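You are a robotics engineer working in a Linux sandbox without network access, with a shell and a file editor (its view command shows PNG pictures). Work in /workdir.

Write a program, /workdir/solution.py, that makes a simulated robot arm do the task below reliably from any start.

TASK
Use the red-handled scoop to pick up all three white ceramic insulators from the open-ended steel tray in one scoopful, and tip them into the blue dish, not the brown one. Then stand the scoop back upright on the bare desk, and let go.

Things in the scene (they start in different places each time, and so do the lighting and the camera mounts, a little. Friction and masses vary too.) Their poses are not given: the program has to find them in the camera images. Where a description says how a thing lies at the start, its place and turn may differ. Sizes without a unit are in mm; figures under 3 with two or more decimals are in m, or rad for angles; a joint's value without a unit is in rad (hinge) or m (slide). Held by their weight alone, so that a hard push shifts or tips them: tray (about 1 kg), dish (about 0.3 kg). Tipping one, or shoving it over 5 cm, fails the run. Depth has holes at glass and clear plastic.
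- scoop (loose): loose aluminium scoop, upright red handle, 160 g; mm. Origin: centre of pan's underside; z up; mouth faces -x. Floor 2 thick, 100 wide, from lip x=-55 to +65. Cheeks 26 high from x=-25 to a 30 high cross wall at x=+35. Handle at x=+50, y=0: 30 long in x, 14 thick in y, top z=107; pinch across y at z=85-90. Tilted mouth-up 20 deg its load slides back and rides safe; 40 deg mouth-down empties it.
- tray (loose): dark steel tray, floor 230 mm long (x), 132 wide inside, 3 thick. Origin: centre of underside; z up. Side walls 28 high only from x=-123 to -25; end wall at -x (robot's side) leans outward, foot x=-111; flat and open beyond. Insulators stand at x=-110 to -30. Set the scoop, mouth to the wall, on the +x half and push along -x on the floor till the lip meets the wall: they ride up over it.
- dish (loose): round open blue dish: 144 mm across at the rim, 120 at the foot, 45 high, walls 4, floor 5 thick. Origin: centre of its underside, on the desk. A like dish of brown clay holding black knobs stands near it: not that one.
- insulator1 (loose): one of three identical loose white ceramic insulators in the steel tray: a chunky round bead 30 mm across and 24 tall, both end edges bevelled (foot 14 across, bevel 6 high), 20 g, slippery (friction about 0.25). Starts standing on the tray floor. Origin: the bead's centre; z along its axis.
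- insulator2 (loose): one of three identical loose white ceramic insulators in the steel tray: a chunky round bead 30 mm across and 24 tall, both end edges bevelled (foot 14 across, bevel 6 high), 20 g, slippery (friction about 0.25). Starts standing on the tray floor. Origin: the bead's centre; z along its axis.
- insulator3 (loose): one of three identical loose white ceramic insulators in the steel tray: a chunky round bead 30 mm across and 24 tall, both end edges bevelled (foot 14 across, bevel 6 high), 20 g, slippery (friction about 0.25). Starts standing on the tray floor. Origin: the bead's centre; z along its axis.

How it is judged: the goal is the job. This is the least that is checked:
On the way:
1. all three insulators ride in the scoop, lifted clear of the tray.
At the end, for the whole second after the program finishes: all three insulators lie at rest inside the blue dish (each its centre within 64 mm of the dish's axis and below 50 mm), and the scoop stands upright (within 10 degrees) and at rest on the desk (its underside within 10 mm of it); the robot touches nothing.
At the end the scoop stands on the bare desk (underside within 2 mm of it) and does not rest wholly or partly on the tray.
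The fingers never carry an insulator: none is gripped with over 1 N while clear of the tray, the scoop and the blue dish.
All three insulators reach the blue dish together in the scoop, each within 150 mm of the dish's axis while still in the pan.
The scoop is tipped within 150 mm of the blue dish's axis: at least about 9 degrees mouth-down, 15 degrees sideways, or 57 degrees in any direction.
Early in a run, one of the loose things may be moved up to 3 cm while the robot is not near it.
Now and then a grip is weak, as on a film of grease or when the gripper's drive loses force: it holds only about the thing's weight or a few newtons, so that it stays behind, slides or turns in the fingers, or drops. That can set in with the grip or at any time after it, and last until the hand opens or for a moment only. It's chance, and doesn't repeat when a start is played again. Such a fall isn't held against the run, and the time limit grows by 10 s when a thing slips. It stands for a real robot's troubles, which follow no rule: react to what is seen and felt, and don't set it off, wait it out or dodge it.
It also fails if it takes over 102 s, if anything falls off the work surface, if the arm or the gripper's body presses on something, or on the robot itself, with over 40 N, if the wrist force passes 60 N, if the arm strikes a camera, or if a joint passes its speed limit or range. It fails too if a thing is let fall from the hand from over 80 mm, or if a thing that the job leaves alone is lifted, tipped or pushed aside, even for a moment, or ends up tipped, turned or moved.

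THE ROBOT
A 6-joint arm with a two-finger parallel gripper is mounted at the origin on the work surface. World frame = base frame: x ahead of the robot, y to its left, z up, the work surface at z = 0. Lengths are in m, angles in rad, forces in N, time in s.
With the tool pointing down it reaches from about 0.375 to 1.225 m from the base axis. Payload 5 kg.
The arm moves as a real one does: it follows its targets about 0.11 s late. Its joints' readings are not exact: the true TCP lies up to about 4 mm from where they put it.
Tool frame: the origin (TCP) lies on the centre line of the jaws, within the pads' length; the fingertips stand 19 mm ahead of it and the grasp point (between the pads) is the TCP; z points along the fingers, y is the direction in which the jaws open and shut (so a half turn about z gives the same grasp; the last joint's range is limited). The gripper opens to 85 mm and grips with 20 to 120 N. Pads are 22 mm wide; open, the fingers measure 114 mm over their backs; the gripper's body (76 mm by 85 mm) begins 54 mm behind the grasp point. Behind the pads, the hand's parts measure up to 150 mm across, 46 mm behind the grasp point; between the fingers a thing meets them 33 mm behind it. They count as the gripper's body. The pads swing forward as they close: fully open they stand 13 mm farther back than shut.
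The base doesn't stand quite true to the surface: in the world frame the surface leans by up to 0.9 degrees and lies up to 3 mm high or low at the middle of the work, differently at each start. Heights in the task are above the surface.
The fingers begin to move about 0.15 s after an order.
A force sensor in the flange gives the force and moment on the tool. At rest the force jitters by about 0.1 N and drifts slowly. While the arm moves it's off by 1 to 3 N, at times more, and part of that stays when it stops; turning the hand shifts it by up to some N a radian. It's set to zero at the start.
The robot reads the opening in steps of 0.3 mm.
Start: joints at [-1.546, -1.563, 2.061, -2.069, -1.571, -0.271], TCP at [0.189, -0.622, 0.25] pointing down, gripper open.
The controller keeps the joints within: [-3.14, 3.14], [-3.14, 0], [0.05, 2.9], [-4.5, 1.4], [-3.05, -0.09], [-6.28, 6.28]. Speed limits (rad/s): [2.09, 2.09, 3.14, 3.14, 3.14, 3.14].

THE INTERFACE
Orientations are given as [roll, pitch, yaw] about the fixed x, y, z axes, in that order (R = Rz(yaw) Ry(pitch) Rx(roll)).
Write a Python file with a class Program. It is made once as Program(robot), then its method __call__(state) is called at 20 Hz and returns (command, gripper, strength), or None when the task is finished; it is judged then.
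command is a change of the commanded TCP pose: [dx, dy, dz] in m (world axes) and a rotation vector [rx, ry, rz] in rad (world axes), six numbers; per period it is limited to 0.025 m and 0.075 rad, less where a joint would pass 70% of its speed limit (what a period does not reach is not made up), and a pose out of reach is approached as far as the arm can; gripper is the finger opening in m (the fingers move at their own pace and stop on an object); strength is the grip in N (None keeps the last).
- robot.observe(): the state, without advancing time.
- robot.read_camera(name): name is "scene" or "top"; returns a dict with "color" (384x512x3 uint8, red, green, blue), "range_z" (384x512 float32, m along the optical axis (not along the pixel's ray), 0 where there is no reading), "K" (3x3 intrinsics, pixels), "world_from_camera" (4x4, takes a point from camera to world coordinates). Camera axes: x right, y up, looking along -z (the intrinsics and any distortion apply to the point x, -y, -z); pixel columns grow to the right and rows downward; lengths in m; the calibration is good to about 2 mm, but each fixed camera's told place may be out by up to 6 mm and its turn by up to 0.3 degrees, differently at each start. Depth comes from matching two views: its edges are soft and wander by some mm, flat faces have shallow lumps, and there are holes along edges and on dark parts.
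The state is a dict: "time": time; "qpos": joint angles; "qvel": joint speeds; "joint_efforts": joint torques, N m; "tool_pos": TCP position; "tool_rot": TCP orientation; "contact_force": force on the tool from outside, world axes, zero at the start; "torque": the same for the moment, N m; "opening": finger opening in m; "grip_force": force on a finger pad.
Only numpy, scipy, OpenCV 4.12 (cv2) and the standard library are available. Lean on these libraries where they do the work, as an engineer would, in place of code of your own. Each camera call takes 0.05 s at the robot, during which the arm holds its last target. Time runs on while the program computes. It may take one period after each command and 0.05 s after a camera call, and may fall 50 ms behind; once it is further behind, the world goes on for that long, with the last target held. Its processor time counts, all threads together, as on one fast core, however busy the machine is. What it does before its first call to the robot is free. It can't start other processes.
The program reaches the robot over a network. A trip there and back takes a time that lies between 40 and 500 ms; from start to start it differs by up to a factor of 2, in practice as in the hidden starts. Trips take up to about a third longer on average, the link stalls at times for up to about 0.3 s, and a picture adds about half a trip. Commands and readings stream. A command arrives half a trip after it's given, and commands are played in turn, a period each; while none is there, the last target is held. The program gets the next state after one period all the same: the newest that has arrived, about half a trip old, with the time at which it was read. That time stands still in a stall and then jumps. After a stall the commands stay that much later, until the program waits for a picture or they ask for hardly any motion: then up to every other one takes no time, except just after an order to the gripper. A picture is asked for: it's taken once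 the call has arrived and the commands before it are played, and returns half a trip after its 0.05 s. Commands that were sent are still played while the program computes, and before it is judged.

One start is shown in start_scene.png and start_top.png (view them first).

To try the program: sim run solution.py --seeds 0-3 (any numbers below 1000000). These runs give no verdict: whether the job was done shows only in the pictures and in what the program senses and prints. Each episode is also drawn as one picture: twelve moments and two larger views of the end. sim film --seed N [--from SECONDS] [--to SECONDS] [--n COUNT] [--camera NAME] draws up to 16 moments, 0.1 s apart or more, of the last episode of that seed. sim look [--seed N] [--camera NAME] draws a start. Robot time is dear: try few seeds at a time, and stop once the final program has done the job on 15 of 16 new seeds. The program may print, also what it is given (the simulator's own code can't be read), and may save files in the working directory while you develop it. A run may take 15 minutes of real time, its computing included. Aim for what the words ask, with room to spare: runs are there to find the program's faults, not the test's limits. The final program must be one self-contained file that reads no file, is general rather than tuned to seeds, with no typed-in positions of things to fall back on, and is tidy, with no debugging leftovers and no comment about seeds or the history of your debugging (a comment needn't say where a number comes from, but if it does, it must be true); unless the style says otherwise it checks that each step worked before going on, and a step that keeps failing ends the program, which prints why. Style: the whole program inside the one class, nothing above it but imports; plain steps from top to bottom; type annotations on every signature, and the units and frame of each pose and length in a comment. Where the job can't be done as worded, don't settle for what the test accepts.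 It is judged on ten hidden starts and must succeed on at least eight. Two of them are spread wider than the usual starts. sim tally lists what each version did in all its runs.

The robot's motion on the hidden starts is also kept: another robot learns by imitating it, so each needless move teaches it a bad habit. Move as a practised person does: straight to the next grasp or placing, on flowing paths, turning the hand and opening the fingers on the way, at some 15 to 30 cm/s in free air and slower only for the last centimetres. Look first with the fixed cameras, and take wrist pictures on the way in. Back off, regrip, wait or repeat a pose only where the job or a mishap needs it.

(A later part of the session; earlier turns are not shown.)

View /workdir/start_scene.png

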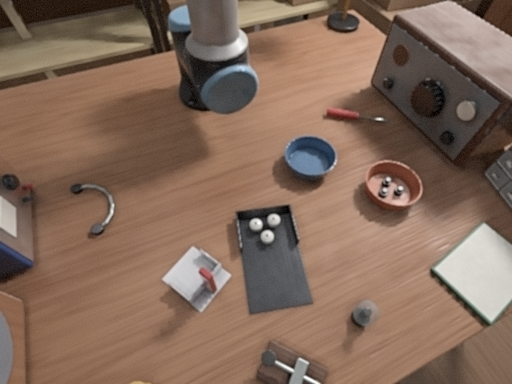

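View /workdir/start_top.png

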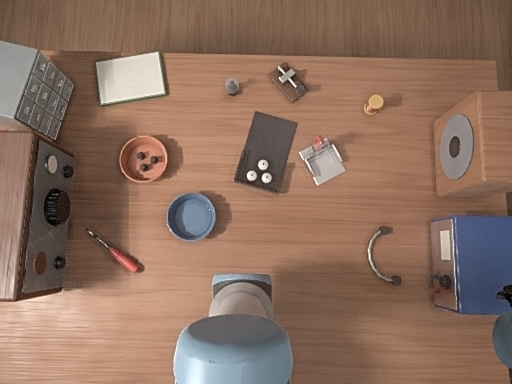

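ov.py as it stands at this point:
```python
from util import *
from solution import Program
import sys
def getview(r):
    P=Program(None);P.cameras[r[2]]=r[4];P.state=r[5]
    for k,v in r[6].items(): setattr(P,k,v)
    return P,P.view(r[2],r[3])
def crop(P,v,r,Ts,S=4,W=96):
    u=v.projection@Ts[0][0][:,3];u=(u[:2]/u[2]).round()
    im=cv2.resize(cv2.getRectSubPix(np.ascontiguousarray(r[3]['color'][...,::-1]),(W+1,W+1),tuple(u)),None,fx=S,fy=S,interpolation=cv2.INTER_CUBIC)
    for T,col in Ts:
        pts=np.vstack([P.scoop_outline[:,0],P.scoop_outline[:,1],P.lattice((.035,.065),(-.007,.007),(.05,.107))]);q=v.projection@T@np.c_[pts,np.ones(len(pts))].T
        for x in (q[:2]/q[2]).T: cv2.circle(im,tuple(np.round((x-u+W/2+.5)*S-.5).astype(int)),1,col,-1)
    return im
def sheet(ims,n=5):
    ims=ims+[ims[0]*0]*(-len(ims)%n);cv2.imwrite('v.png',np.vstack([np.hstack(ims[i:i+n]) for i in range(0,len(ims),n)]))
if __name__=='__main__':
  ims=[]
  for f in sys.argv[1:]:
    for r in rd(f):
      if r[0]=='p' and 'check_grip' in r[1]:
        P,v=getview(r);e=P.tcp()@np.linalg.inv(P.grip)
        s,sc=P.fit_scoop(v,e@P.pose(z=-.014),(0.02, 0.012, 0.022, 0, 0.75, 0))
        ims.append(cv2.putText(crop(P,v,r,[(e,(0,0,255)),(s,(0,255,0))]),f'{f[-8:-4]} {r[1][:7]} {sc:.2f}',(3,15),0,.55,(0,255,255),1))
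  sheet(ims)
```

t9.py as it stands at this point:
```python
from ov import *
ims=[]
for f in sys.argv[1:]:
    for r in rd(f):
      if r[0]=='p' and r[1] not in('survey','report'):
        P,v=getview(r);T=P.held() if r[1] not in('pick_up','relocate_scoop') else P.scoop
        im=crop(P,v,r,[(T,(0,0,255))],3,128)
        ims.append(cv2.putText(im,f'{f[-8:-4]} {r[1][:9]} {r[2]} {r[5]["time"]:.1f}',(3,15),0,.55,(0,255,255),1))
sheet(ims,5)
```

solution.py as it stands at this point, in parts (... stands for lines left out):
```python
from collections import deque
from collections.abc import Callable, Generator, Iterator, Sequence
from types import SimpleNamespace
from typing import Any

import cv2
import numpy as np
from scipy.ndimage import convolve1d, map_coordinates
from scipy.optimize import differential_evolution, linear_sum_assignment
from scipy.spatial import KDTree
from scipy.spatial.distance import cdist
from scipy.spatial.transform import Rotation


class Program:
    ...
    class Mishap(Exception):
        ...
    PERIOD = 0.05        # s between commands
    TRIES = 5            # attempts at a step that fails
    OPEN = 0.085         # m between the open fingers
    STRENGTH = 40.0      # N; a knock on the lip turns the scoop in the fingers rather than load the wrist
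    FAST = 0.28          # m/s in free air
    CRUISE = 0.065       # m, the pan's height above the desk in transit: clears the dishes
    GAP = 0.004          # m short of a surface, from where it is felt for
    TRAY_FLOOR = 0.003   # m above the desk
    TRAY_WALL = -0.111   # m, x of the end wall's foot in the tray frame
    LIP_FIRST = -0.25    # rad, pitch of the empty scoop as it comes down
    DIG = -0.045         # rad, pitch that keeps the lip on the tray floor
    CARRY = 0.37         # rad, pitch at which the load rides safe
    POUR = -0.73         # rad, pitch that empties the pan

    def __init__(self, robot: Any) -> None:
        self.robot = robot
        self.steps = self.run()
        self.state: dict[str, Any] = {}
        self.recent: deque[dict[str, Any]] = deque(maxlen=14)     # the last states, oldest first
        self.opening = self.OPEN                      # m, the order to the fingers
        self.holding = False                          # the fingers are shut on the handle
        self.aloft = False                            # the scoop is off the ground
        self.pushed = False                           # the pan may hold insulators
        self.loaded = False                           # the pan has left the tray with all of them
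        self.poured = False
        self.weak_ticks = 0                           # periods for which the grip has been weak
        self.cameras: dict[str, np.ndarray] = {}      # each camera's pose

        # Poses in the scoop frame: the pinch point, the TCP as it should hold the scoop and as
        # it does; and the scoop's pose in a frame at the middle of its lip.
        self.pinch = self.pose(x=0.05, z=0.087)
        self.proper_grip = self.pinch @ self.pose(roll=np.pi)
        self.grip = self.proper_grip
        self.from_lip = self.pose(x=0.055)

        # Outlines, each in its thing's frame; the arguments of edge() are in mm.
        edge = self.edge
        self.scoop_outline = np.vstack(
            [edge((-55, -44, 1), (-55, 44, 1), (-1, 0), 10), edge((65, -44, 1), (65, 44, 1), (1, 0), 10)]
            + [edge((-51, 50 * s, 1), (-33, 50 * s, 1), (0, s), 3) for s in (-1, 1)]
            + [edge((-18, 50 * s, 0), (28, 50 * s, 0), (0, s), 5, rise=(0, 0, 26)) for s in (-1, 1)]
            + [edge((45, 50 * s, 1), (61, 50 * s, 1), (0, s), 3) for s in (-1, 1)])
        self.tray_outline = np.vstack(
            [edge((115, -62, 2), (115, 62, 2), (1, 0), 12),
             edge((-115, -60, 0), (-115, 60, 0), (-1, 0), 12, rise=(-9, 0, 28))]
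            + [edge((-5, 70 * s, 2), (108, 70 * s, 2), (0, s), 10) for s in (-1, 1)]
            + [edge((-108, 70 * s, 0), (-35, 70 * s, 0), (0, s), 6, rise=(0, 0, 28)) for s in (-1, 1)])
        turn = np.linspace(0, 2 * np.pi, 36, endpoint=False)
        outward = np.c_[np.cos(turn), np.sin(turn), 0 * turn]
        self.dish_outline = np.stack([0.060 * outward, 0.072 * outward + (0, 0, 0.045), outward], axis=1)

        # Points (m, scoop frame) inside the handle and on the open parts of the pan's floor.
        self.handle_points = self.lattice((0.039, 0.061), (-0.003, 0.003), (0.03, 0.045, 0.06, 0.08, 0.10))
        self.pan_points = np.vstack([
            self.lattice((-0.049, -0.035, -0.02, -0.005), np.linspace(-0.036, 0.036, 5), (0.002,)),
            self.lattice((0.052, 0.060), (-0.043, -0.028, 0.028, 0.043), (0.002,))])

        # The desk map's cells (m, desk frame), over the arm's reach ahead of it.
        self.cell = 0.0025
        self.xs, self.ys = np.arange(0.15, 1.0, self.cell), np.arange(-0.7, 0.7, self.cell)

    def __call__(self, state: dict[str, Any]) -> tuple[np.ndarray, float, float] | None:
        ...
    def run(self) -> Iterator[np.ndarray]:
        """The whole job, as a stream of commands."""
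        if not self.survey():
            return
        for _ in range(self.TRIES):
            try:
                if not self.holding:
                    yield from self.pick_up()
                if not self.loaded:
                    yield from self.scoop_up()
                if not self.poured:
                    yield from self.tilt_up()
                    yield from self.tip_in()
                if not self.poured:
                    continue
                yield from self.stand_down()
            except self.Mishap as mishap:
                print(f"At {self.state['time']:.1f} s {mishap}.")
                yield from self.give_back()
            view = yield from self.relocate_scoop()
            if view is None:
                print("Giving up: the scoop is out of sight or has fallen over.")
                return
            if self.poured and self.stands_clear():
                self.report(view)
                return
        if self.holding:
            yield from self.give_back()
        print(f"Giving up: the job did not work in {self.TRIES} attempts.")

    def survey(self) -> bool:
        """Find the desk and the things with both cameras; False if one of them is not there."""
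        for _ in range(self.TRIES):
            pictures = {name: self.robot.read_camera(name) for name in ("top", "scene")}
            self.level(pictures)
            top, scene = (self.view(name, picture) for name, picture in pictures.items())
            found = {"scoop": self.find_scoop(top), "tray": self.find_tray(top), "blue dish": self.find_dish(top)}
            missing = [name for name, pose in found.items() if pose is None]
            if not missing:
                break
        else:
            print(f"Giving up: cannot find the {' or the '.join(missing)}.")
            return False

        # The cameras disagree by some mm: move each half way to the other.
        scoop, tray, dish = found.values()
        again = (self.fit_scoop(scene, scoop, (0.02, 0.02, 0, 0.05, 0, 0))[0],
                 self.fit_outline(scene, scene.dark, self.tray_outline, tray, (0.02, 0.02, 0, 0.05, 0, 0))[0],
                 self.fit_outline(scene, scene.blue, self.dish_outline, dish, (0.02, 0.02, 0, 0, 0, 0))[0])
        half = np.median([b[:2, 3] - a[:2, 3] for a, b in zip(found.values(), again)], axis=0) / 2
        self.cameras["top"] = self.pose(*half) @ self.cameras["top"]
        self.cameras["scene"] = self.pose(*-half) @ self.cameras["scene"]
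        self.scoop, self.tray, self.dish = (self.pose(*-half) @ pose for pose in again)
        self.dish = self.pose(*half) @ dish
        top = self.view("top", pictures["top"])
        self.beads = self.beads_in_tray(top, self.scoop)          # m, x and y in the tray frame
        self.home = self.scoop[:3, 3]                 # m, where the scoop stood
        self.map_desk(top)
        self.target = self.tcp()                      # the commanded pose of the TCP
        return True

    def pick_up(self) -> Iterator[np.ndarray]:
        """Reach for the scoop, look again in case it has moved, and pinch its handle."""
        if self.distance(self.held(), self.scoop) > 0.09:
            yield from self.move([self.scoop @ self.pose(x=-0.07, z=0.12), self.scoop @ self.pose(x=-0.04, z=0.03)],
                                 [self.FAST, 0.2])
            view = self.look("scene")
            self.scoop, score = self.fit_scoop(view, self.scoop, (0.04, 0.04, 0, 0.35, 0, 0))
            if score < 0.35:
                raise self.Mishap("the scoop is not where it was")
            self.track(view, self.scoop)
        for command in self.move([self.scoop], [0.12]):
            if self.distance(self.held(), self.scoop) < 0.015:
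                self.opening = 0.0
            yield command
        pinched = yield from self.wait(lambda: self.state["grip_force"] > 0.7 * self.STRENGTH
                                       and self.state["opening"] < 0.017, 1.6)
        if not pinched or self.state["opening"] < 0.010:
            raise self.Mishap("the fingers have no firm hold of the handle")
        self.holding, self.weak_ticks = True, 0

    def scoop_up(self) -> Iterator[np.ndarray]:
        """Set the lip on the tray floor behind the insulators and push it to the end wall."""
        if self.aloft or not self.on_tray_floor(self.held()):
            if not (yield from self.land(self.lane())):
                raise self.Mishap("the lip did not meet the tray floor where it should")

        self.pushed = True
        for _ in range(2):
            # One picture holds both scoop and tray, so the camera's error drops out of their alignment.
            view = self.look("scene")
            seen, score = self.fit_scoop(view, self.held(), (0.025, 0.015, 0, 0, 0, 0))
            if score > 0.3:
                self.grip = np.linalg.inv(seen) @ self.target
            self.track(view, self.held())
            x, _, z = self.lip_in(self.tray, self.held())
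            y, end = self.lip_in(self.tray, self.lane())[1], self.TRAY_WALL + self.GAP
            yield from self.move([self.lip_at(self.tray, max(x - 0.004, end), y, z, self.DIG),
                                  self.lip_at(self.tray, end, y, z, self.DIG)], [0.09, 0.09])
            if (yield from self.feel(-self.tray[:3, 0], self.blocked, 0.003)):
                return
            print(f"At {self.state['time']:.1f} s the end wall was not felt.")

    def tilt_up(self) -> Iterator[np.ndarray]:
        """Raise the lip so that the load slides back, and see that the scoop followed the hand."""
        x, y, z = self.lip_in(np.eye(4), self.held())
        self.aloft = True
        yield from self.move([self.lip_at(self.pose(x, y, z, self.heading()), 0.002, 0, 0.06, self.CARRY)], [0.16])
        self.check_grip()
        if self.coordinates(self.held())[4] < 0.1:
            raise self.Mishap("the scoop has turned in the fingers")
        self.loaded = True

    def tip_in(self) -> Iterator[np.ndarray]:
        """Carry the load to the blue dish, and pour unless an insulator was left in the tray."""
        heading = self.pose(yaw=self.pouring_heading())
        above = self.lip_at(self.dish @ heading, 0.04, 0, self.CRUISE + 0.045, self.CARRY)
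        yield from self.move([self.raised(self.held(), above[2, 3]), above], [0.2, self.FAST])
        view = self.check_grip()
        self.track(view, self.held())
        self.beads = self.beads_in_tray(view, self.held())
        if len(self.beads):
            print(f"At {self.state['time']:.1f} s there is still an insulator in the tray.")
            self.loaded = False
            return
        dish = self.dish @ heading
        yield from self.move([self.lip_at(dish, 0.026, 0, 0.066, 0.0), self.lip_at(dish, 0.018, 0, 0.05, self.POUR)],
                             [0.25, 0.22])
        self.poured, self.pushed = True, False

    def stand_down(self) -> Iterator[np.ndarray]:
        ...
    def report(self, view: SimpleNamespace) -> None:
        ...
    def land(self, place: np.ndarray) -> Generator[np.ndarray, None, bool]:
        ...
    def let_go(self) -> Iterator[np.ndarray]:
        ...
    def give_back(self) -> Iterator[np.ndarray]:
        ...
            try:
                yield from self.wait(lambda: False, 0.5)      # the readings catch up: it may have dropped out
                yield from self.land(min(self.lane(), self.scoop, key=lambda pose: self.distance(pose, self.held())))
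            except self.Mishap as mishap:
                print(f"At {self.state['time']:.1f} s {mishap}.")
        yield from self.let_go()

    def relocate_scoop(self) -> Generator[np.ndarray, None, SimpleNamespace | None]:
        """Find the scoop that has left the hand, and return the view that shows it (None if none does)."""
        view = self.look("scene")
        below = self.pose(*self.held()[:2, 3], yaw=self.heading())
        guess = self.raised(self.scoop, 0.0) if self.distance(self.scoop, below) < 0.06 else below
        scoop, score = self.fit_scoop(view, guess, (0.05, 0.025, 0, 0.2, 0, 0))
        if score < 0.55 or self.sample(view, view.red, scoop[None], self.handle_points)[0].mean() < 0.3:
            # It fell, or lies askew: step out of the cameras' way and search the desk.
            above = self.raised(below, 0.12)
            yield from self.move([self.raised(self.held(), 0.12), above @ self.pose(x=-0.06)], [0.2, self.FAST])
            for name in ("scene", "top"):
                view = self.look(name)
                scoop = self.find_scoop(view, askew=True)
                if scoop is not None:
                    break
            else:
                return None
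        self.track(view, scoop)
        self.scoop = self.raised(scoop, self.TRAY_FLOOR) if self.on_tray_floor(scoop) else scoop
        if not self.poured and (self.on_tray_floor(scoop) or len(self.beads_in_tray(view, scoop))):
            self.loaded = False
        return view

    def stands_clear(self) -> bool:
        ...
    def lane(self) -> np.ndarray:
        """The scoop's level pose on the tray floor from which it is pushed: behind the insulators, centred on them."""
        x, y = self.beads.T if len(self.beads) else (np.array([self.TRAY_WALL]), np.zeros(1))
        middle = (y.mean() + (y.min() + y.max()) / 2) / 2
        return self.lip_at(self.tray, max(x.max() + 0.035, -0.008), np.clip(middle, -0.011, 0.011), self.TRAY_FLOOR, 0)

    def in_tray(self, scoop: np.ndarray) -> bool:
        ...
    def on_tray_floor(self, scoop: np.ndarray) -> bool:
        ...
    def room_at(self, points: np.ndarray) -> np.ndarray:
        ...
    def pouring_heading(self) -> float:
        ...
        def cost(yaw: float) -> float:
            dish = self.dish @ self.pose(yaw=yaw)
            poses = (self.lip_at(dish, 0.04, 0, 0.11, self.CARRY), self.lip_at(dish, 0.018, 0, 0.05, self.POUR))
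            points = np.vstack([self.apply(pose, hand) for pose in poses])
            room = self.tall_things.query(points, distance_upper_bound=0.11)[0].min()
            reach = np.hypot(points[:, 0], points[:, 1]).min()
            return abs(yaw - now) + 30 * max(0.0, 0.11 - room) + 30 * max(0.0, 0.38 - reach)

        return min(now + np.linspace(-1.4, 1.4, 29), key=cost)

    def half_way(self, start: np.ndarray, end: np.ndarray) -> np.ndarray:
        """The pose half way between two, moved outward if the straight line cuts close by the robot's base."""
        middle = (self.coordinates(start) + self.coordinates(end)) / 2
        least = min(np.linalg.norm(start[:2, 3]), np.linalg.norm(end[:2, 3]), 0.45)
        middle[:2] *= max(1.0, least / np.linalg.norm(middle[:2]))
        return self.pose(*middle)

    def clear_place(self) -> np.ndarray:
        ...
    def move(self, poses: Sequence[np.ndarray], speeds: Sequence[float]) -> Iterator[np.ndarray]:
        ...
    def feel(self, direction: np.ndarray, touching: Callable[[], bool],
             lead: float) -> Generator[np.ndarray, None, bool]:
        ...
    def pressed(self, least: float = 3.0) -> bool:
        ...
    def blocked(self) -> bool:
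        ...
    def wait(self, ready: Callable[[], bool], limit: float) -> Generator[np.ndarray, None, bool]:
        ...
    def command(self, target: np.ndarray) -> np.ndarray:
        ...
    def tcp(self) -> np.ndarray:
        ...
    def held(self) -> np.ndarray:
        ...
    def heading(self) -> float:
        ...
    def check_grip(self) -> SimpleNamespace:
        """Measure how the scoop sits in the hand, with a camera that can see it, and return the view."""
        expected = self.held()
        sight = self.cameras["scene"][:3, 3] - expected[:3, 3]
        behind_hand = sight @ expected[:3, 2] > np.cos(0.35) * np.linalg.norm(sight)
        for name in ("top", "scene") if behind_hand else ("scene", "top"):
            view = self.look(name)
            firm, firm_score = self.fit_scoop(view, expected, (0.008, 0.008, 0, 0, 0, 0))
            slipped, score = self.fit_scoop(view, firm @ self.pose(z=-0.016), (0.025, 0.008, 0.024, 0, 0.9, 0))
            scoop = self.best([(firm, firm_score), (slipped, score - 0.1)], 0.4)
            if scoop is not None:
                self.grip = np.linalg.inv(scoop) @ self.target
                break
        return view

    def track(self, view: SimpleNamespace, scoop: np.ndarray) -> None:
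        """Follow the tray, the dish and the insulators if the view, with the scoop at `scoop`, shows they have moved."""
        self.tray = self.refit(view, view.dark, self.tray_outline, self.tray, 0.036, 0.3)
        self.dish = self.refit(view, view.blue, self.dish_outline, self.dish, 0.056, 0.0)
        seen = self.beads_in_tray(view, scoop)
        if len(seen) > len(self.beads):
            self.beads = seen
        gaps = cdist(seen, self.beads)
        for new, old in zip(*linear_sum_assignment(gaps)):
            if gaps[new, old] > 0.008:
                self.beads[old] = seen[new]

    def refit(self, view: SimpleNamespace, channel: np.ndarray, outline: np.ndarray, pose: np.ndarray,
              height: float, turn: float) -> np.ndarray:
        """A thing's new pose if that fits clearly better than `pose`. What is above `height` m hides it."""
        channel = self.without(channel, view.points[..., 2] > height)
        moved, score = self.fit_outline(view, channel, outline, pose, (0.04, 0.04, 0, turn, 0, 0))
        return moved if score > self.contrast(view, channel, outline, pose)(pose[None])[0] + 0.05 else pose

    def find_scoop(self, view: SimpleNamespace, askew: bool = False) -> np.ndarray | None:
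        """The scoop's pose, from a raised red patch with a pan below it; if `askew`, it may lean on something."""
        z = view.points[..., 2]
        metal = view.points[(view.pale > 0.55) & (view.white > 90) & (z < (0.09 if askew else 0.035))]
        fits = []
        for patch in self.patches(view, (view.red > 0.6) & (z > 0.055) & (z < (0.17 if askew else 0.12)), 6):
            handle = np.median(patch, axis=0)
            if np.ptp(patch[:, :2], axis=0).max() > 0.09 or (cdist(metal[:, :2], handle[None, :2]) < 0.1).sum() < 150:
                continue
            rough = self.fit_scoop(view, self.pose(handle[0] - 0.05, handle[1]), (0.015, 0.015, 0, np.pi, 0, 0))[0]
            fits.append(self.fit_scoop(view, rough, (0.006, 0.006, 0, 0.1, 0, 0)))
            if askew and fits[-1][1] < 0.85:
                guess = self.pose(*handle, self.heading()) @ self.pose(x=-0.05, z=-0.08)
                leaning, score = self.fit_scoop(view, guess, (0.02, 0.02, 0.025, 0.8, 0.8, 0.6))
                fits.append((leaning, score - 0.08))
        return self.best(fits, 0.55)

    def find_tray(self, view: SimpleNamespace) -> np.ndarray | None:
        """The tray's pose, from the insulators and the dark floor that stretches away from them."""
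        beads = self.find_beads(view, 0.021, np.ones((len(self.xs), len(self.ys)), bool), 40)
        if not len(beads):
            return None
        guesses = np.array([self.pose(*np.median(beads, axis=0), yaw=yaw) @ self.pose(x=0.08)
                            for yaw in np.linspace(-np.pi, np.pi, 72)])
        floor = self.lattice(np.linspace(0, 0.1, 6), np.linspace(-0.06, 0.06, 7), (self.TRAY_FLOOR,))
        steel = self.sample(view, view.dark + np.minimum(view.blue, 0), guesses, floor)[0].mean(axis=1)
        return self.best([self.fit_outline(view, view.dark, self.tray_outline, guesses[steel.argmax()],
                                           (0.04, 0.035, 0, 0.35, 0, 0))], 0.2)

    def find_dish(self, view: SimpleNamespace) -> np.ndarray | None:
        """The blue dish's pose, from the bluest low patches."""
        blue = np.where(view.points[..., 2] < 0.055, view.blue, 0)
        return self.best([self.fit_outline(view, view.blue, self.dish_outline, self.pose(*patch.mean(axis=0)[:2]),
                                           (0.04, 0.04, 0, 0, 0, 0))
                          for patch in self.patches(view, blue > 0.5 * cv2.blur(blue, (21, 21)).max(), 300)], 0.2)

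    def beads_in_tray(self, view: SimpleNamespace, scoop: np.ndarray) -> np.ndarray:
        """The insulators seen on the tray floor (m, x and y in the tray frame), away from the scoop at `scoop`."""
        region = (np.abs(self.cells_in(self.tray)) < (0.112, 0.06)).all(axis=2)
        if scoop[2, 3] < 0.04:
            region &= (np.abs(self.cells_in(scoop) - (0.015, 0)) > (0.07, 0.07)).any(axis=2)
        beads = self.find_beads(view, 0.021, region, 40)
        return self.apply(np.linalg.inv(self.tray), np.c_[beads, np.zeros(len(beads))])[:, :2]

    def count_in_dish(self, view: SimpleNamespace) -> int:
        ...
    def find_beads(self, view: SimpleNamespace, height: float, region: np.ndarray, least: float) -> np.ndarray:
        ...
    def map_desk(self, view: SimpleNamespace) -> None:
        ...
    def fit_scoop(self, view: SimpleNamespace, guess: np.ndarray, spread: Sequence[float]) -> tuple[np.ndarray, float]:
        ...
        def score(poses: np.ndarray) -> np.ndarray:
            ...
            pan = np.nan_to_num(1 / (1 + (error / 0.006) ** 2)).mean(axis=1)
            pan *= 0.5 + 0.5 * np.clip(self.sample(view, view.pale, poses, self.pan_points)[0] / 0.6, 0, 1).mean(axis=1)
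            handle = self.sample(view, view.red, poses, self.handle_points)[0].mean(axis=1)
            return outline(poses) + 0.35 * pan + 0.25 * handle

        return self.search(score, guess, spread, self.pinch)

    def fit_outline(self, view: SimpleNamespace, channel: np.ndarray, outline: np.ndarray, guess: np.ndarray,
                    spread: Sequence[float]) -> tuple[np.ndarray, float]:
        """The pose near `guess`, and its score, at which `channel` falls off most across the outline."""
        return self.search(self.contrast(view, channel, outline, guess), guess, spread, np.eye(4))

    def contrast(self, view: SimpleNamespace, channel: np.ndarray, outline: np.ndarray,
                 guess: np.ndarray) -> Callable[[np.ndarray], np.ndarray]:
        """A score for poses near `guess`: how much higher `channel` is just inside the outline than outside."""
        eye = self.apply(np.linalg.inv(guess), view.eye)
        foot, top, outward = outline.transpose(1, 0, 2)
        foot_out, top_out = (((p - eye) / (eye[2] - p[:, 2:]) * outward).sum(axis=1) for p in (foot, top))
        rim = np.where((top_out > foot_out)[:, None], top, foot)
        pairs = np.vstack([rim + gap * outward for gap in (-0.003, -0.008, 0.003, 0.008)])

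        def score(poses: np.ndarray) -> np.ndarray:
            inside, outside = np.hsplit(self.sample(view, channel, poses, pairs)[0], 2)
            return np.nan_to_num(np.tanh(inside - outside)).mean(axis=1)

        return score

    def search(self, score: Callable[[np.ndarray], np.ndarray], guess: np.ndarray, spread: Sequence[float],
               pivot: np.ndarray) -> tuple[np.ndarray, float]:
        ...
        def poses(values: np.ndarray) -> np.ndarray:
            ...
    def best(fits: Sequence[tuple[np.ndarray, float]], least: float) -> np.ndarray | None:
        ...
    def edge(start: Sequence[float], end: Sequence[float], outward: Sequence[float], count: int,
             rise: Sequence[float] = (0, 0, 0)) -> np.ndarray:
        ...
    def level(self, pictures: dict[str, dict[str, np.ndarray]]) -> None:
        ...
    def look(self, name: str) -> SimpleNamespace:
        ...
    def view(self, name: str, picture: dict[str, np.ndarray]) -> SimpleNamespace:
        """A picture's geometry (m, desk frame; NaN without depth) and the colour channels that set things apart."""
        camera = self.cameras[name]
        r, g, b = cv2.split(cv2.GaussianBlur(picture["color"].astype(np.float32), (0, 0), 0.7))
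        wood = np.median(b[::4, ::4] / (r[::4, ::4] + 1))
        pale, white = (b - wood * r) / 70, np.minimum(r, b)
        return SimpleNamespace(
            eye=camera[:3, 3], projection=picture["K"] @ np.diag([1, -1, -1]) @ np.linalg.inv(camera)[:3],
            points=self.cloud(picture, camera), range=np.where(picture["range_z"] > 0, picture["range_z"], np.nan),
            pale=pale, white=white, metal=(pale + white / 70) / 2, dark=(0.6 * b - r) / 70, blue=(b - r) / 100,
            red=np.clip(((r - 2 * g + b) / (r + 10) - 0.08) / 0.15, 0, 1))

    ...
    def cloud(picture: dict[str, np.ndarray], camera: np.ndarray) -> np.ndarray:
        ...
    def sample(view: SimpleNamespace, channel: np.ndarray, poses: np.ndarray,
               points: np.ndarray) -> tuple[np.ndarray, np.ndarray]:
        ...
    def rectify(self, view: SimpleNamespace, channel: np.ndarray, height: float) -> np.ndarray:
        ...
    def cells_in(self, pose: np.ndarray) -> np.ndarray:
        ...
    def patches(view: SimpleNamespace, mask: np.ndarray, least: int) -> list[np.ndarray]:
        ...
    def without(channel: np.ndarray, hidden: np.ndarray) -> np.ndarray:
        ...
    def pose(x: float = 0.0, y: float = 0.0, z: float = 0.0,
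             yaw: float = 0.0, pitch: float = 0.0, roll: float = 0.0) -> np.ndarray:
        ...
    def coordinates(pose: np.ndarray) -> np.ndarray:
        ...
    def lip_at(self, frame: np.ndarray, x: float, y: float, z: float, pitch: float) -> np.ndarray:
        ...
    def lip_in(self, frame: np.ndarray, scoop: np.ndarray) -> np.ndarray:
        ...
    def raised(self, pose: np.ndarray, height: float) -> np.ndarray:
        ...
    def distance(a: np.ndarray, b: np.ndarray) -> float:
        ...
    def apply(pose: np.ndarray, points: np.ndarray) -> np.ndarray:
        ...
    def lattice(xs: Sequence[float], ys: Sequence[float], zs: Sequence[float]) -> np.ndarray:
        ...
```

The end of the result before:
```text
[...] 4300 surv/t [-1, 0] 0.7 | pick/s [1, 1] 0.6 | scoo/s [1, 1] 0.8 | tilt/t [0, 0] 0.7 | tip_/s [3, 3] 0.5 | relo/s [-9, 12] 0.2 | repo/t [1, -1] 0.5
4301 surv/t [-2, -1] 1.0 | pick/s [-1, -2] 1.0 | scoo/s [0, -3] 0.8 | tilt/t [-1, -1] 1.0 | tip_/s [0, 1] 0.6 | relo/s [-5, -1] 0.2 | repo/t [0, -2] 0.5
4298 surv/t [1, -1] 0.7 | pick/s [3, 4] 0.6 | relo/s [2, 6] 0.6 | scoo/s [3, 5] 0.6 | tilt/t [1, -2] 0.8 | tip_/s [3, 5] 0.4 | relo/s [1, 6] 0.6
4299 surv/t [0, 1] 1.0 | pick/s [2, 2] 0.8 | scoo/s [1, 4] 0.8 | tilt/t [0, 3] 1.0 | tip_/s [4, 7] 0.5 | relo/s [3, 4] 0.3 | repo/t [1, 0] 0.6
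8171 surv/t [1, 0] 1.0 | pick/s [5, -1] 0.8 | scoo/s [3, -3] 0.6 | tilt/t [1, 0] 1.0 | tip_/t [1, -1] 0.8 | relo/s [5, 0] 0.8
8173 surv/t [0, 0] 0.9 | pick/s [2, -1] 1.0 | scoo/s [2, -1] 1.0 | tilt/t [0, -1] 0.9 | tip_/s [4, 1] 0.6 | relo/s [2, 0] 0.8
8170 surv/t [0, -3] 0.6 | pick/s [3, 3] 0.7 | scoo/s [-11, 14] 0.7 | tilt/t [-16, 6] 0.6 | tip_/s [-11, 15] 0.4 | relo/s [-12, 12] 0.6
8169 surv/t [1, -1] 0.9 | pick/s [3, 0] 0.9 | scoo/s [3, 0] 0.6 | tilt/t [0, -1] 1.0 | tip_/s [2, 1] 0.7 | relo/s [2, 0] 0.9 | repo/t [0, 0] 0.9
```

```bash
cd /workdir; python3 - <<'E'
s=open('solution.py').read()
def rep(a,b):
    global s
    assert a in s,a
    s=s.replace(a,b)
def between(a,b,new):
    global s
    i=s.index(a);j=s.index(b,i);s=s[:i]+new+s[j:]
rep("import differential_evolution, linear_sum_assignment","import differential_evolution, least_squares, linear_sum_assignment")
between("        turn = np.linspace(0, 2","\n        # Points (m, scoop","")
rep("        self.poured = False\n","        self.poured = False\n        self.dish_seen = False                        # the dish has been seen since the scooping began\n")
between("        again = (self.fit_scoop","        top = self.view(\"top\", pictures",'''        again = (self.fit_scoop(scene, scoop, (0.02, 0.02, 0, 0.05, 0, 0))[0],
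                 self.fit_tray(scene, tray, (0.02, 0.02, 0, 0.05, 0, 0))[0], self.fit_dish(scene, dish)[0])
        half = np.median([b[:2, 3] - a[:2, 3] for a, b in zip(found.values(), again)], axis=0) / 2
        self.cameras["top"] = self.pose(*half) @ self.cameras["top"]
        self.cameras["scene"] = self.pose(*-half) @ self.cameras["scene"]
        self.scoop, self.tray = self.pose(*-half) @ again[0], self.pose(*-half) @ again[1]
        self.dish = self.pose(*half) @ dish
''')
rep("        self.pushed = True\n","        self.pushed, self.dish_seen = True, False\n")
rep("        self.check_grip()\n","        self.track(self.check_grip(), self.held())\n")
rep("        self.beads = self.beads_in_tray(view, self.held())\n","        if not self.dish_seen:\n            self.track(self.look(\"top\" if view.name == \"scene\" else \"scene\"), self.held())\n        self.beads = self.beads_in_tray(view, self.held())\n")
rep("            eye=camera[:3, 3], projection","            name=name, eye=camera[:3, 3], projection")
between("        self.tray = self.refit(","        seen = self.beads_in_tray",'''        tray, score = self.fit_tray(view, self.tray, (0.04, 0.04, 0, 0.3, 0, 0))
        if score > self.tray_score(view, self.tray)(self.tray[None])[0] + 0.05:
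            self.tray = tray
        dish, share = self.fit_dish(view, self.dish)
        if share > 0.4:
            self.dish_seen = True
            if self.distance(dish, self.dish) > 0.008:
                self.dish = dish
''')
between("    def refit","    def find_scoop","")
between("        return self.best([self.fit_outline(view, view.dark","    def find_dish",'''        return self.best([self.fit_tray(view, guesses[steel.argmax()], (0.04, 0.035, 0, 0.35, 0, 0))], 0.2)

''')
between("        return self.best([self.fit_outline(view, view.blue","    def beads_in_tray",'''        patches = self.patches(view, blue > 0.5 * cv2.blur(blue, (21, 21)).max(), 300)
        return self.best([self.fit_dish(view, self.pose(*patch.mean(axis=0)[:2])) for patch in patches], 0.4)

''')
between("    def fit_outline","    def contrast",'''    def fit_tray(self, view: SimpleNamespace, guess: np.ndarray, spread: Sequence[float]) -> tuple[np.ndarray, float]:
        """The tray's pose near `guess`, and its score."""
        return self.search(self.tray_score(view, guess), guess, spread, np.eye(4))

    def tray_score(self, view: SimpleNamespace, guess: np.ndarray) -> Callable[[np.ndarray], np.ndarray]:
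        """A score for tray poses near `guess`: its dark outline, where nothing taller hides it."""
        return self.contrast(view, self.without(view.dark, view.points[..., 2] > 0.036), self.tray_outline, guess)

    def fit_dish(self, view: SimpleNamespace, guess: np.ndarray) -> tuple[np.ndarray, float]:
        """The dish's pose near `guess`, from the blue points on its wall, and the share of the wall that is seen."""
        wall = view.points[(view.blue > 0.05) & (np.abs(view.points[..., 2] - 0.027) < 0.011)].astype(float)
        wall = wall[np.linalg.norm(wall[:, :2] - guess[:2, 3], axis=1) < 0.11]
        if len(wall) < 40:
            return guess, 0.0
        radii = np.interp(wall[:, 2], (0.0, 0.045), (0.058, 0.070))
        centre = guess[:2, 3]
        for tolerance in (0.01, 0.003):
            fit = least_squares(lambda c: np.linalg.norm(wall[:, :2] - c, axis=1) - radii, centre,
                                loss="cauchy", f_scale=tolerance, x_scale=0.01)
            centre = fit.x
        x, y = (wall[np.abs(fit.fun) < 0.006, :2] - centre).T
        return self.pose(*centre), float((np.histogram(np.arctan2(y, x), 24, (-np.pi, np.pi))[0] >= 3).mean())

''')
rep("(view.pale > 0.55) & (view.white > 90)","(view.pale > 0.45) & (view.white > 75)")
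rep("self.best(fits, 0.55)","self.best(fits, 0.5)")
open('solution.py','w').write(s)
E
cat > t14.py <<'E'
from ov import *
import glob,time
class R:
    def __init__(s,d): s.d=d
    def read_camera(s,n): return s.d[n]
    def observe(s): return s.d['state']
starts=[load(i) for i in range(16)]
for f in sys.argv[1:]:
    L=[r for r in rd(f) if r[0]=='p'];starts.append({'top':L[0][3],'scene':L[1][3],'state':L[0][5]});out=[]
    for r in L[3:]:
        P,v=getview(r);t,d=P.tray,P.dish;T=P.held() if r[1] not in('pick_up','relocate_scoop','report') else P.scoop;P.track(v,T)
        out.append(f"{r[1][:4]}/{r[2][0]} {(P.coordinates(np.linalg.inv(t)@P.tray)[[0,1,3]]*[1000,1000,57]).round().astype(int).tolist() if t is not P.tray else ''} {round(1000*P.distance(d,P.dish)) or ''}{'' if P.dish_seen else '?'}")
    print(f[-8:-4],'|'.join(out))
for d in starts:
    P=Program(R(d));P.state=d['state'];t=time.process_time();ok=P.survey();t=time.process_time()-t;v=P.look('top')
    print(ok,round(t,2),len(P.beads),P.dish[:2,3].round(3),np.round([P.fit_dish(v,P.dish)[1],P.fit_tray(v,P.tray,(.005,.005,0,0,0,0))[1],P.fit_scoop(v,P.scoop,(.005,.005,0,0,0,0))[1]],2),(P.clear_place()[:2,3]-P.home[:2]).round(2),end=' ; ')
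E
OMP_NUM_THREADS=1 python3 t14.py logs/r* old/r219*; python3 t9.py logs/*24890.pkl logs/*23785.pkl
```

View /workdir/v.png

```text
2592 pick/s  |relo/s  |relo/s  |pick/s  |scoo/s  |tilt/t  |tip_/s  |relo/s  
3785 pick/s  |relo/s  23|scoo/s  ?|tilt/t  22|tip_/s  ?|relo/s  21
4890 pick/s  |relo/s  |scoo/s  ?|tilt/s  ?|tilt/t  |tip_/s  |relo/s  |relo/s  
4300 pick/s  |scoo/s  |tilt/t  |tip_/s  |relo/s  ?|repo/t  
4301 pick/s  |scoo/s  |tilt/t [-7, 3, -4] |tip_/s  |relo/s  ?|repo/t  
4298 pick/s  |relo/s  |scoo/s  |tilt/t  |tip_/s  ?|relo/s  
4299 pick/s  |scoo/s  |tilt/t [-4, 4, 0] |tip_/s  |relo/s  ?|repo/t  
8171 pick/s  |scoo/s  |tilt/t [-4, 0, 0] |tip_/t  |relo/s  
8173 pick/s  |scoo/s  |tilt/t [-24, 3, -1] |tip_/s  |relo/s  
8170 pick/s  |scoo/s  18|tilt/t  8|tip_/s  |relo/s  
8169 pick/s  |scoo/s  |tilt/t  |tip_/s  |relo/s  |repo/t  
True 0.19 3 [0.342 0.358] [0.92 0.59 1.11] [ 0.03 -0.02] ; True 0.19 3 [0.557 0.299] [0.88 0.62 1.01] [ 0. -0.] ; True 0.25 3 [0.356 0.291] [1.   0.57 0.98] [0. 0.] ; True 0.21 3 [0.575 0.394] [0.71 0.57 1.12] [ 0. -0.] ; True 0.21 3 [0.373 0.334] [0.79 0.43 0.91] [-0. -0.] ; True 0.2 3 [0.512 0.363] [0.83 0.55 0.92] [ 0.05 -0.03] ; True 0.2 3 [0.375 0.313] [1.   0.49 1.02] [-0.02 -0.04] ; True 0.22 3 [0.389 0.37 ] [0.88 0.52 1.08] [-0. -0.] ; True 0.22 3 [0.636 0.306] [0.71 0.59 1.03] [-0.  0.] ; True 0.3 3 [0.574 0.348] [0.88 0.53 0.96] [ 0.02 -0.02] ; True 0.23 3 [0.584 0.368] [0.62 0.56 1.06] [-0.   -0.01] ; True 0.21 3 [0.412 0.154] [1.   0.62 0.99] [-0.  0.] ; True 0.2 3 [0.552 0.386] [0.96 0.47 1.05] [ 0.03 -0.01] ; True 0.21 3 [0.509 0.257] [0.96 0.41 0.96] [-0.  0.] ; True 0.24 3 [0.499 0.352] [0.88 0.44 0.88] [-0.  0.] ; True 0.25 3 [0.617 0.334] [1.   0.39 1.04] [ 0. -0.] ; True 0.23 3 [0.569 0.173] [1.   0.47 1.  ] [0.   0.01] ; True 0.23 3 [0.459 0.228] [0.96 0.54 0.87] [ 0.02 -0.02] ; True 0.25 3 [0.571 0.288] [0.92 0.54 1.  ] [-0.  0.] ; True 0.19 3 [0.575 0.394] [0.71 0.57 1.12] [ 0. -0.] ; True 0.2 3 [0.375 0.313]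 [1.   0.49 1.02] [-0.02 -0.04] ; True 0.21 3 [0.512 0.363] [0.83 0.55 0.92] [ 0.05 -0.03] ; True 0.21 3 [0.356 0.291] [1.   0.57 0.98] [0. 0.] ; True 0.21 3 [0.412 0.154] [1.   0.62 0.99] [-0.  0.] ; True 0.22 3 [0.552 0.386] [0.96 0.47 1.05] [ 0.03 -0.01] ; True 0.19 3 [0.584 0.368] [0.62 0.56 1.06] [-0.   -0.01] ; True 0.2 3 [0.574 0.348] [0.88 0.53 0.96] [ 0.02 -0.02] ;
```

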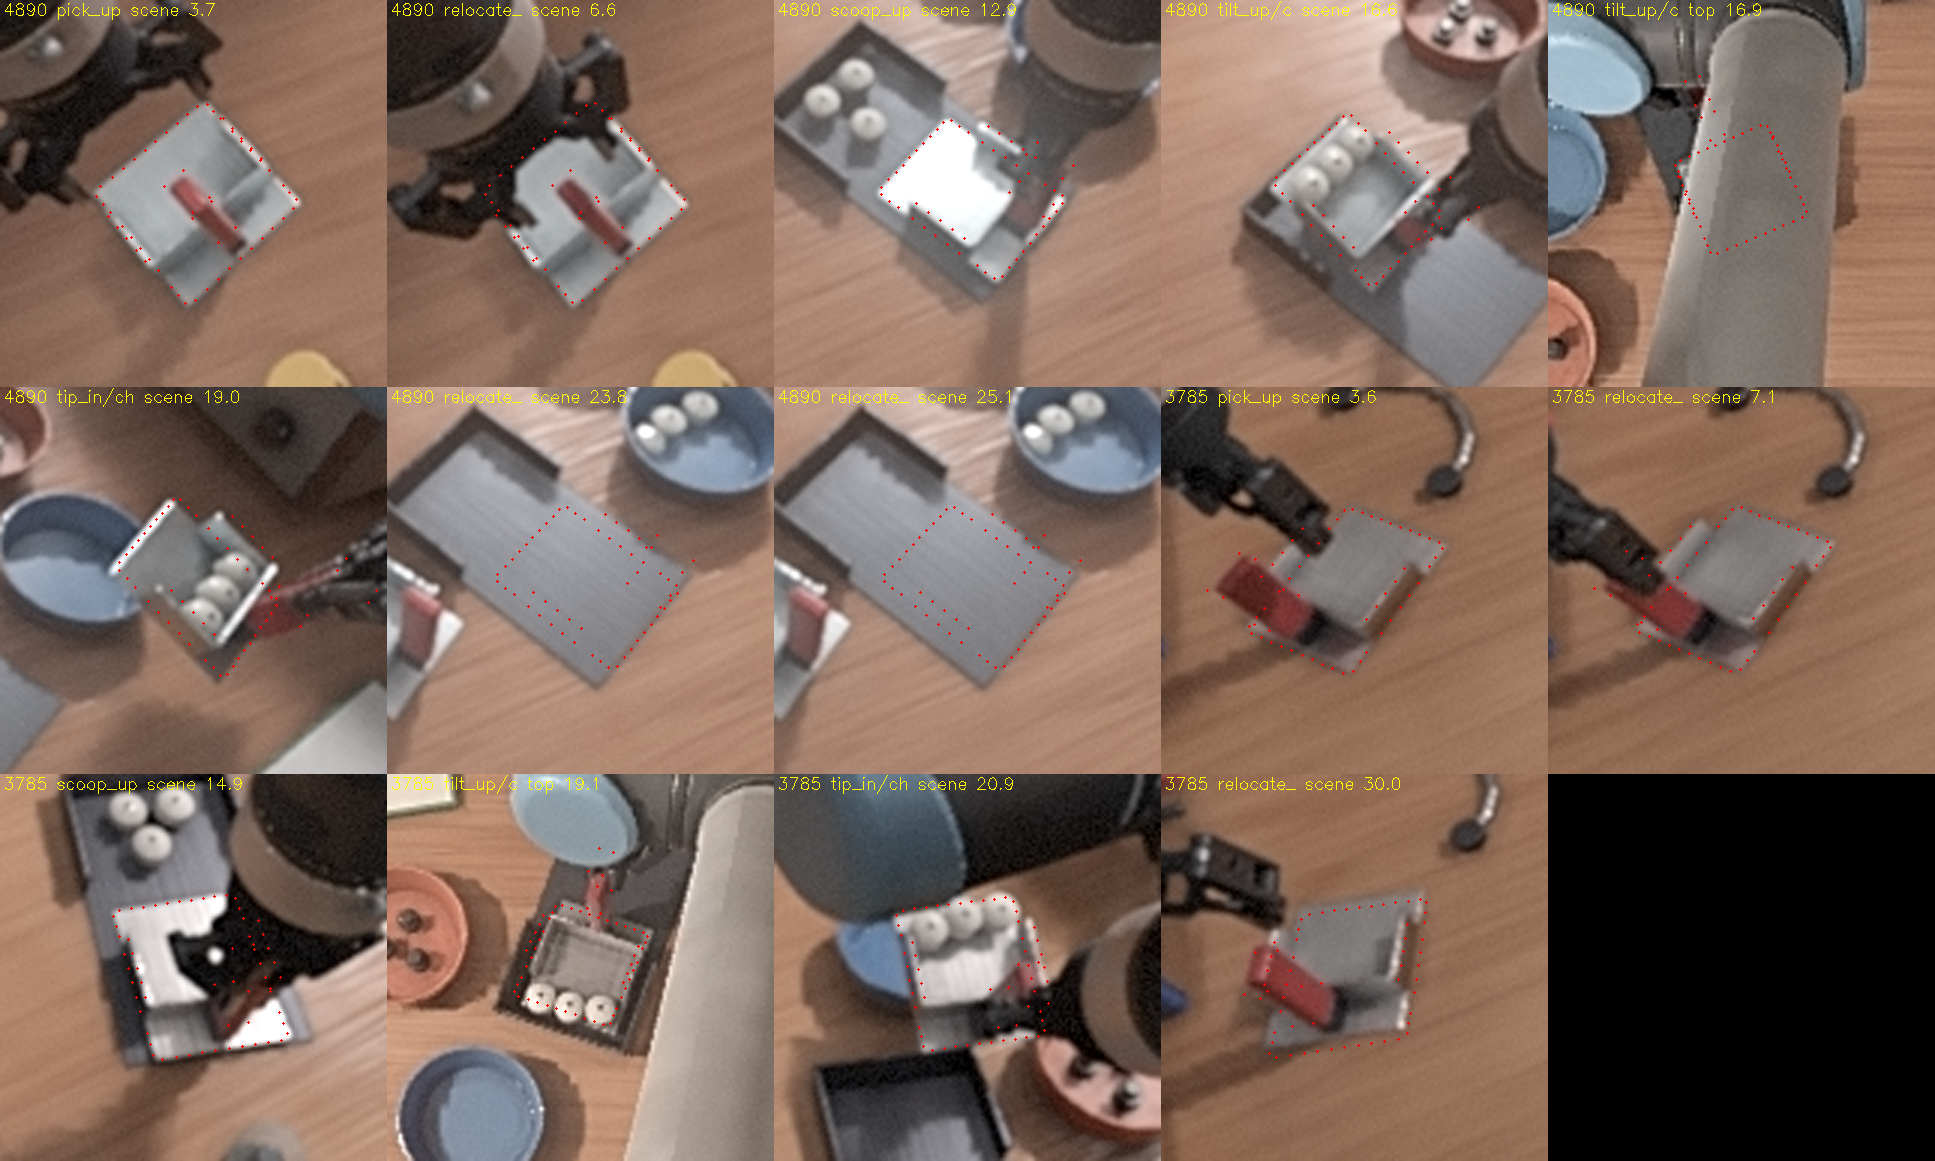

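```bash
cd /workdir; python3 - <<'E'
s=open('solution.py').read()
def rep(a,b):
    global s
    assert a in s,a
    s=s.replace(a,b)
def between(a,b,new):
    global s
    i=s.index(a);j=s.index(b,i);s=s[:i]+new+s[j:]
rep("dark=(0.6 * b - r) / 70","steel=(0.6 * b - r) / 160 + 1.5 * np.minimum(b / (r + 1), 1.05)")
rep("view.dark + np.minimum(view.blue, 0)","view.steel")
rep("view.dark","view.steel")
rep("CARRY = 0.37 ","CARRY = 0.41 ")
between("    def survey","    def pick_up",'''    def survey(self) -> bool:
        """Find the desk and the things with both cameras; False if one of them is not there."""
        finders = {"scoop": self.find_scoop, "tray": self.find_tray, "blue dish": self.find_dish}
        for _ in range(self.TRIES):
            pictures = {name: self.robot.read_camera(name) for name in ("top", "scene")}
            self.level(pictures)
            top, scene = (self.view(name, picture) for name, picture in pictures.items())
            found = {name: find(scene) if (pose := find(top)) is None else pose for name, find in finders.items()}
            missing = [name for name, pose in found.items() if pose is None]
            if not missing:
                break
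        else:
            print(f"Giving up: cannot find the {' or the '.join(missing)}.")
            return False

        # The cameras disagree by some mm: move each half way to the other.
        scoop, tray, dish = found.values()
        fits = (self.fit_scoop(scene, scoop, (0.02, 0.02, 0, 0.05, 0, 0)),
                self.fit_tray(scene, tray, (0.02, 0.02, 0, 0.05, 0, 0)), self.fit_dish(scene, dish))
        again = [self.best([(pose, 0.3), fit], 0.0) for pose, fit in zip(found.values(), fits)]
        half = np.median([b[:2, 3] - a[:2, 3] for a, b in zip(found.values(), again)], axis=0) / 2
        self.cameras["top"] = self.pose(*half) @ self.cameras["top"]
        self.cameras["scene"] = self.pose(*-half) @ self.cameras["scene"]
        self.scoop, self.tray = self.pose(*-half) @ again[0], self.pose(*-half) @ again[1]
        self.dish = self.pose(*half) @ dish

        top = self.view("top", pictures["top"])
        self.beads = self.beads_in_tray(top, self.scoop)      # m, the insulators' x and y in the tray frame
        self.home = self.scoop[:3, 3]                         # m, desk frame: where the scoop first stood
        self.target = self.tcp()                              # the commanded pose of the TCP
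        self.map_desk(top)
        return True

''')
rep('''            self.scoop, score = self.fit_scoop(view, self.scoop, (0.04, 0.04, 0, 0.35, 0, 0))
            if score < 0.35:
                raise self.Mishap("the scoop is not where it was")
''','''            seen, score = self.fit_scoop(view, self.scoop, (0.04, 0.04, 0, 0.35, 0, 0))
            if score > 0.35:
                self.scoop = seen
''')
rep("self.track(view, self.scoop)","self.track_tray(view, self.scoop)\n            self.track_dish(view)")
rep("            self.track(view, self.held())\n            x, _, z","            self.track_tray(view, self.held())\n            self.track_dish(view)\n            x, _, z")
rep("self.track(self.check_grip(), self.held())","self.track_dish(self.check_grip())")
between("        yield from self.move([self.raised(self.held(), above","        self.beads = self.beads_in_tray(view, self.held())",'''        yield from self.move([self.tilted(self.CRUISE + 0.05), above], [0.18, self.FAST])
        view = self.check_grip()
        self.track_dish(view)
        if not self.dish_seen:
            self.track_dish(self.look("top" if view.name == "scene" else "scene"))
        self.track_tray(view, self.held())
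''')
rep("above = self.lip_at(self.dish @ heading, 0.04, 0, self.CRUISE + 0.045, self.CARRY)","above = self.lip_at(self.dish @ heading, 0.04, 0, self.CRUISE + 0.05, self.CARRY)")
rep("self.lip_at(dish, 0.04, 0, 0.11, self.CARRY)","self.lip_at(dish, 0.04, 0, 0.115, self.CARRY)")
between("        x, y, z = self.lip_in(np.eye(4), self.held())\n","        self.track_dish(self.check",'''        self.aloft = True
        yield from self.move([self.tilted(self.lip_in(np.eye(4), self.held())[2] + 0.062)], [0.17])
''')
rep("    def half_way(",'''    def tilted(self, height: float) -> np.ndarray:
        """The scoop's pose for carrying, with its lip `height` m above the desk, straight over where it is now."""
        x, y, _ = self.lip_in(np.eye(4), self.held())
        return self.lip_at(self.pose(x, y, yaw=self.heading()), 0, 0, height, self.CARRY)

    def half_way(''')
rep("        self.track(view, scoop)\n","        self.track_tray(view, scoop)\n        self.track_dish(view)\n")
between("    def track(","    def find_scoop",'''    def track_tray(self, view: SimpleNamespace, scoop: np.ndarray) -> None:
        """Follow the tray and the insulators in it, if they have moved. The scoop is at the pose `scoop`."""
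        tray, score = self.fit_tray(view, self.tray, (0.04, 0.04, 0, 0.3, 0, 0))
        if score > self.tray_score(view, self.tray)(self.tray[None])[0] + 0.05:
            self.tray = tray
        seen = self.beads_in_tray(view, scoop)
        if len(seen) > len(self.beads):
            self.beads = seen
        gaps = cdist(seen, self.beads)
        for new, old in zip(*linear_sum_assignment(gaps)):
            if gaps[new, old] > 0.008:
                self.beads[old] = seen[new]

    def track_dish(self, view: SimpleNamespace) -> None:
        """Follow the dish, if enough of it is seen and it has moved."""
        dish, share = self.fit_dish(view, self.dish)
        if share > 0.4:
            self.dish_seen = True
            if self.distance(dish, self.dish) > 0.008:
                self.dish = dish

''')
rep("(slipped, score - 0.1)], 0.4)","(slipped, score - 0.1)], 0.33)")
rep("max(x.max() + 0.035, -0.008), np.clip(middle, -0.011, 0.011), self.TRAY_FLOOR, 0)","np.clip(x.max() + 0.035, -0.008, 0.1), np.clip(middle, -0.011, 0.011),\n                           self.TRAY_FLOOR, 0)")
open('solution.py','w').write(s)
s=open('wrap.py').read()
i=s.index("    def track(");j=s.index("    def feel")
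s=s[:i]+'''    def track_tray(self,v,sc):
        t,b=self.tray,self.beads.copy(); Base.track_tray(self,v,sc)
        if b.shape!=self.beads.shape or (b!=self.beads).any(): print('  beads',(b*1000).round().tolist(),'->',(self.beads*1000).round().tolist())
        if t is not self.tray: print('  moved tray',(self.coordinates(np.linalg.inv(t)@self.tray)[[0,1,3]]*[1000,1000,57.3]).round(1))
    def track_dish(self,v):
        d=self.dish; Base.track_dish(self,v)
        if d is not self.dish: print('  moved dish',((self.dish-d)[:2,3]*1000).round(1))
'''+s[j:]
open('wrap.py','w').write(s)
s=open('t14.py').read()
s=s.replace("P.track(v,T)","P.track_tray(v,T);P.track_dish(v)")
i=s.index("    print(ok,round")
s=s[:i]+'''    w=P.look('scene');a=P.fit_tray(v,P.tray,(.01,.01,0,.05,0,0));b=P.fit_tray(w,P.tray,(.01,.01,0,.05,0,0))
    A.append(np.r_[ok,t,len(P.beads),a[1],b[1],P.coordinates(np.linalg.inv(a[0])@b[0])[[0,1,3]]*[1000,1000,57],all(f(w) is not None and P.distance(f(w),x)<.012 for f,x in((P.find_scoop,P.scoop),(P.find_tray,P.tray),(P.find_dish,P.dish)))])
A=np.array(A);print(A.mean(0),A.std(0),A.min(0),A.max(0),sep='\\n')
'''
s=s.replace("starts=[","A=[];starts=[")
open('t14.py','w').write(s)
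E
OMP_NUM_THREADS=1 python3 t14.py logs/r* old/r219*
```

```text
2592 pick/s  |relo/s  |relo/s  |pick/s  |scoo/s  |tilt/t  |tip_/s  |relo/s  
3785 pick/s  |relo/s  23|scoo/s  ?|tilt/t  22|tip_/s  ?|relo/s  21
4890 pick/s  |relo/s  |scoo/s  ?|tilt/s  ?|tilt/t  |tip_/s  |relo/s  |relo/s  
4300 pick/s  |scoo/s  |tilt/t  |tip_/s  |relo/s  ?|repo/t  
4301 pick/s  |scoo/s  |tilt/t  |tip_/s  |relo/s  ?|repo/t  
4298 pick/s  |relo/s  |scoo/s  |tilt/t  |tip_/s  ?|relo/s  
4299 pick/s  |scoo/s  |tilt/t [-5, 6, 1] |tip_/s  |relo/s  ?|repo/t  
8171 pick/s  |scoo/s  |tilt/t  |tip_/t  |relo/s  
8173 pick/s  |scoo/s  |tilt/t [-5, 6, 0] |tip_/s  |relo/s  
8170 pick/s  |scoo/s  18|tilt/t  8|tip_/s  |relo/s  
8169 pick/s  |scoo/s  |tilt/t  |tip_/s  |relo/s  |repo/t  
[ 1.      0.209   3.      0.4294  0.4856  0.9344  0.3106 -0.6271  1.    ]
[0.     0.023  0.     0.0395 0.0641 1.0839 1.2181 0.8355 0.    ]
[ 1.      0.1899  3.      0.3437  0.3452 -0.4913 -2.3759 -2.7735  1.    ]
[1.     0.3117 3.     0.4805 0.5814 3.3193 3.9641 0.4286 1.    ]
```

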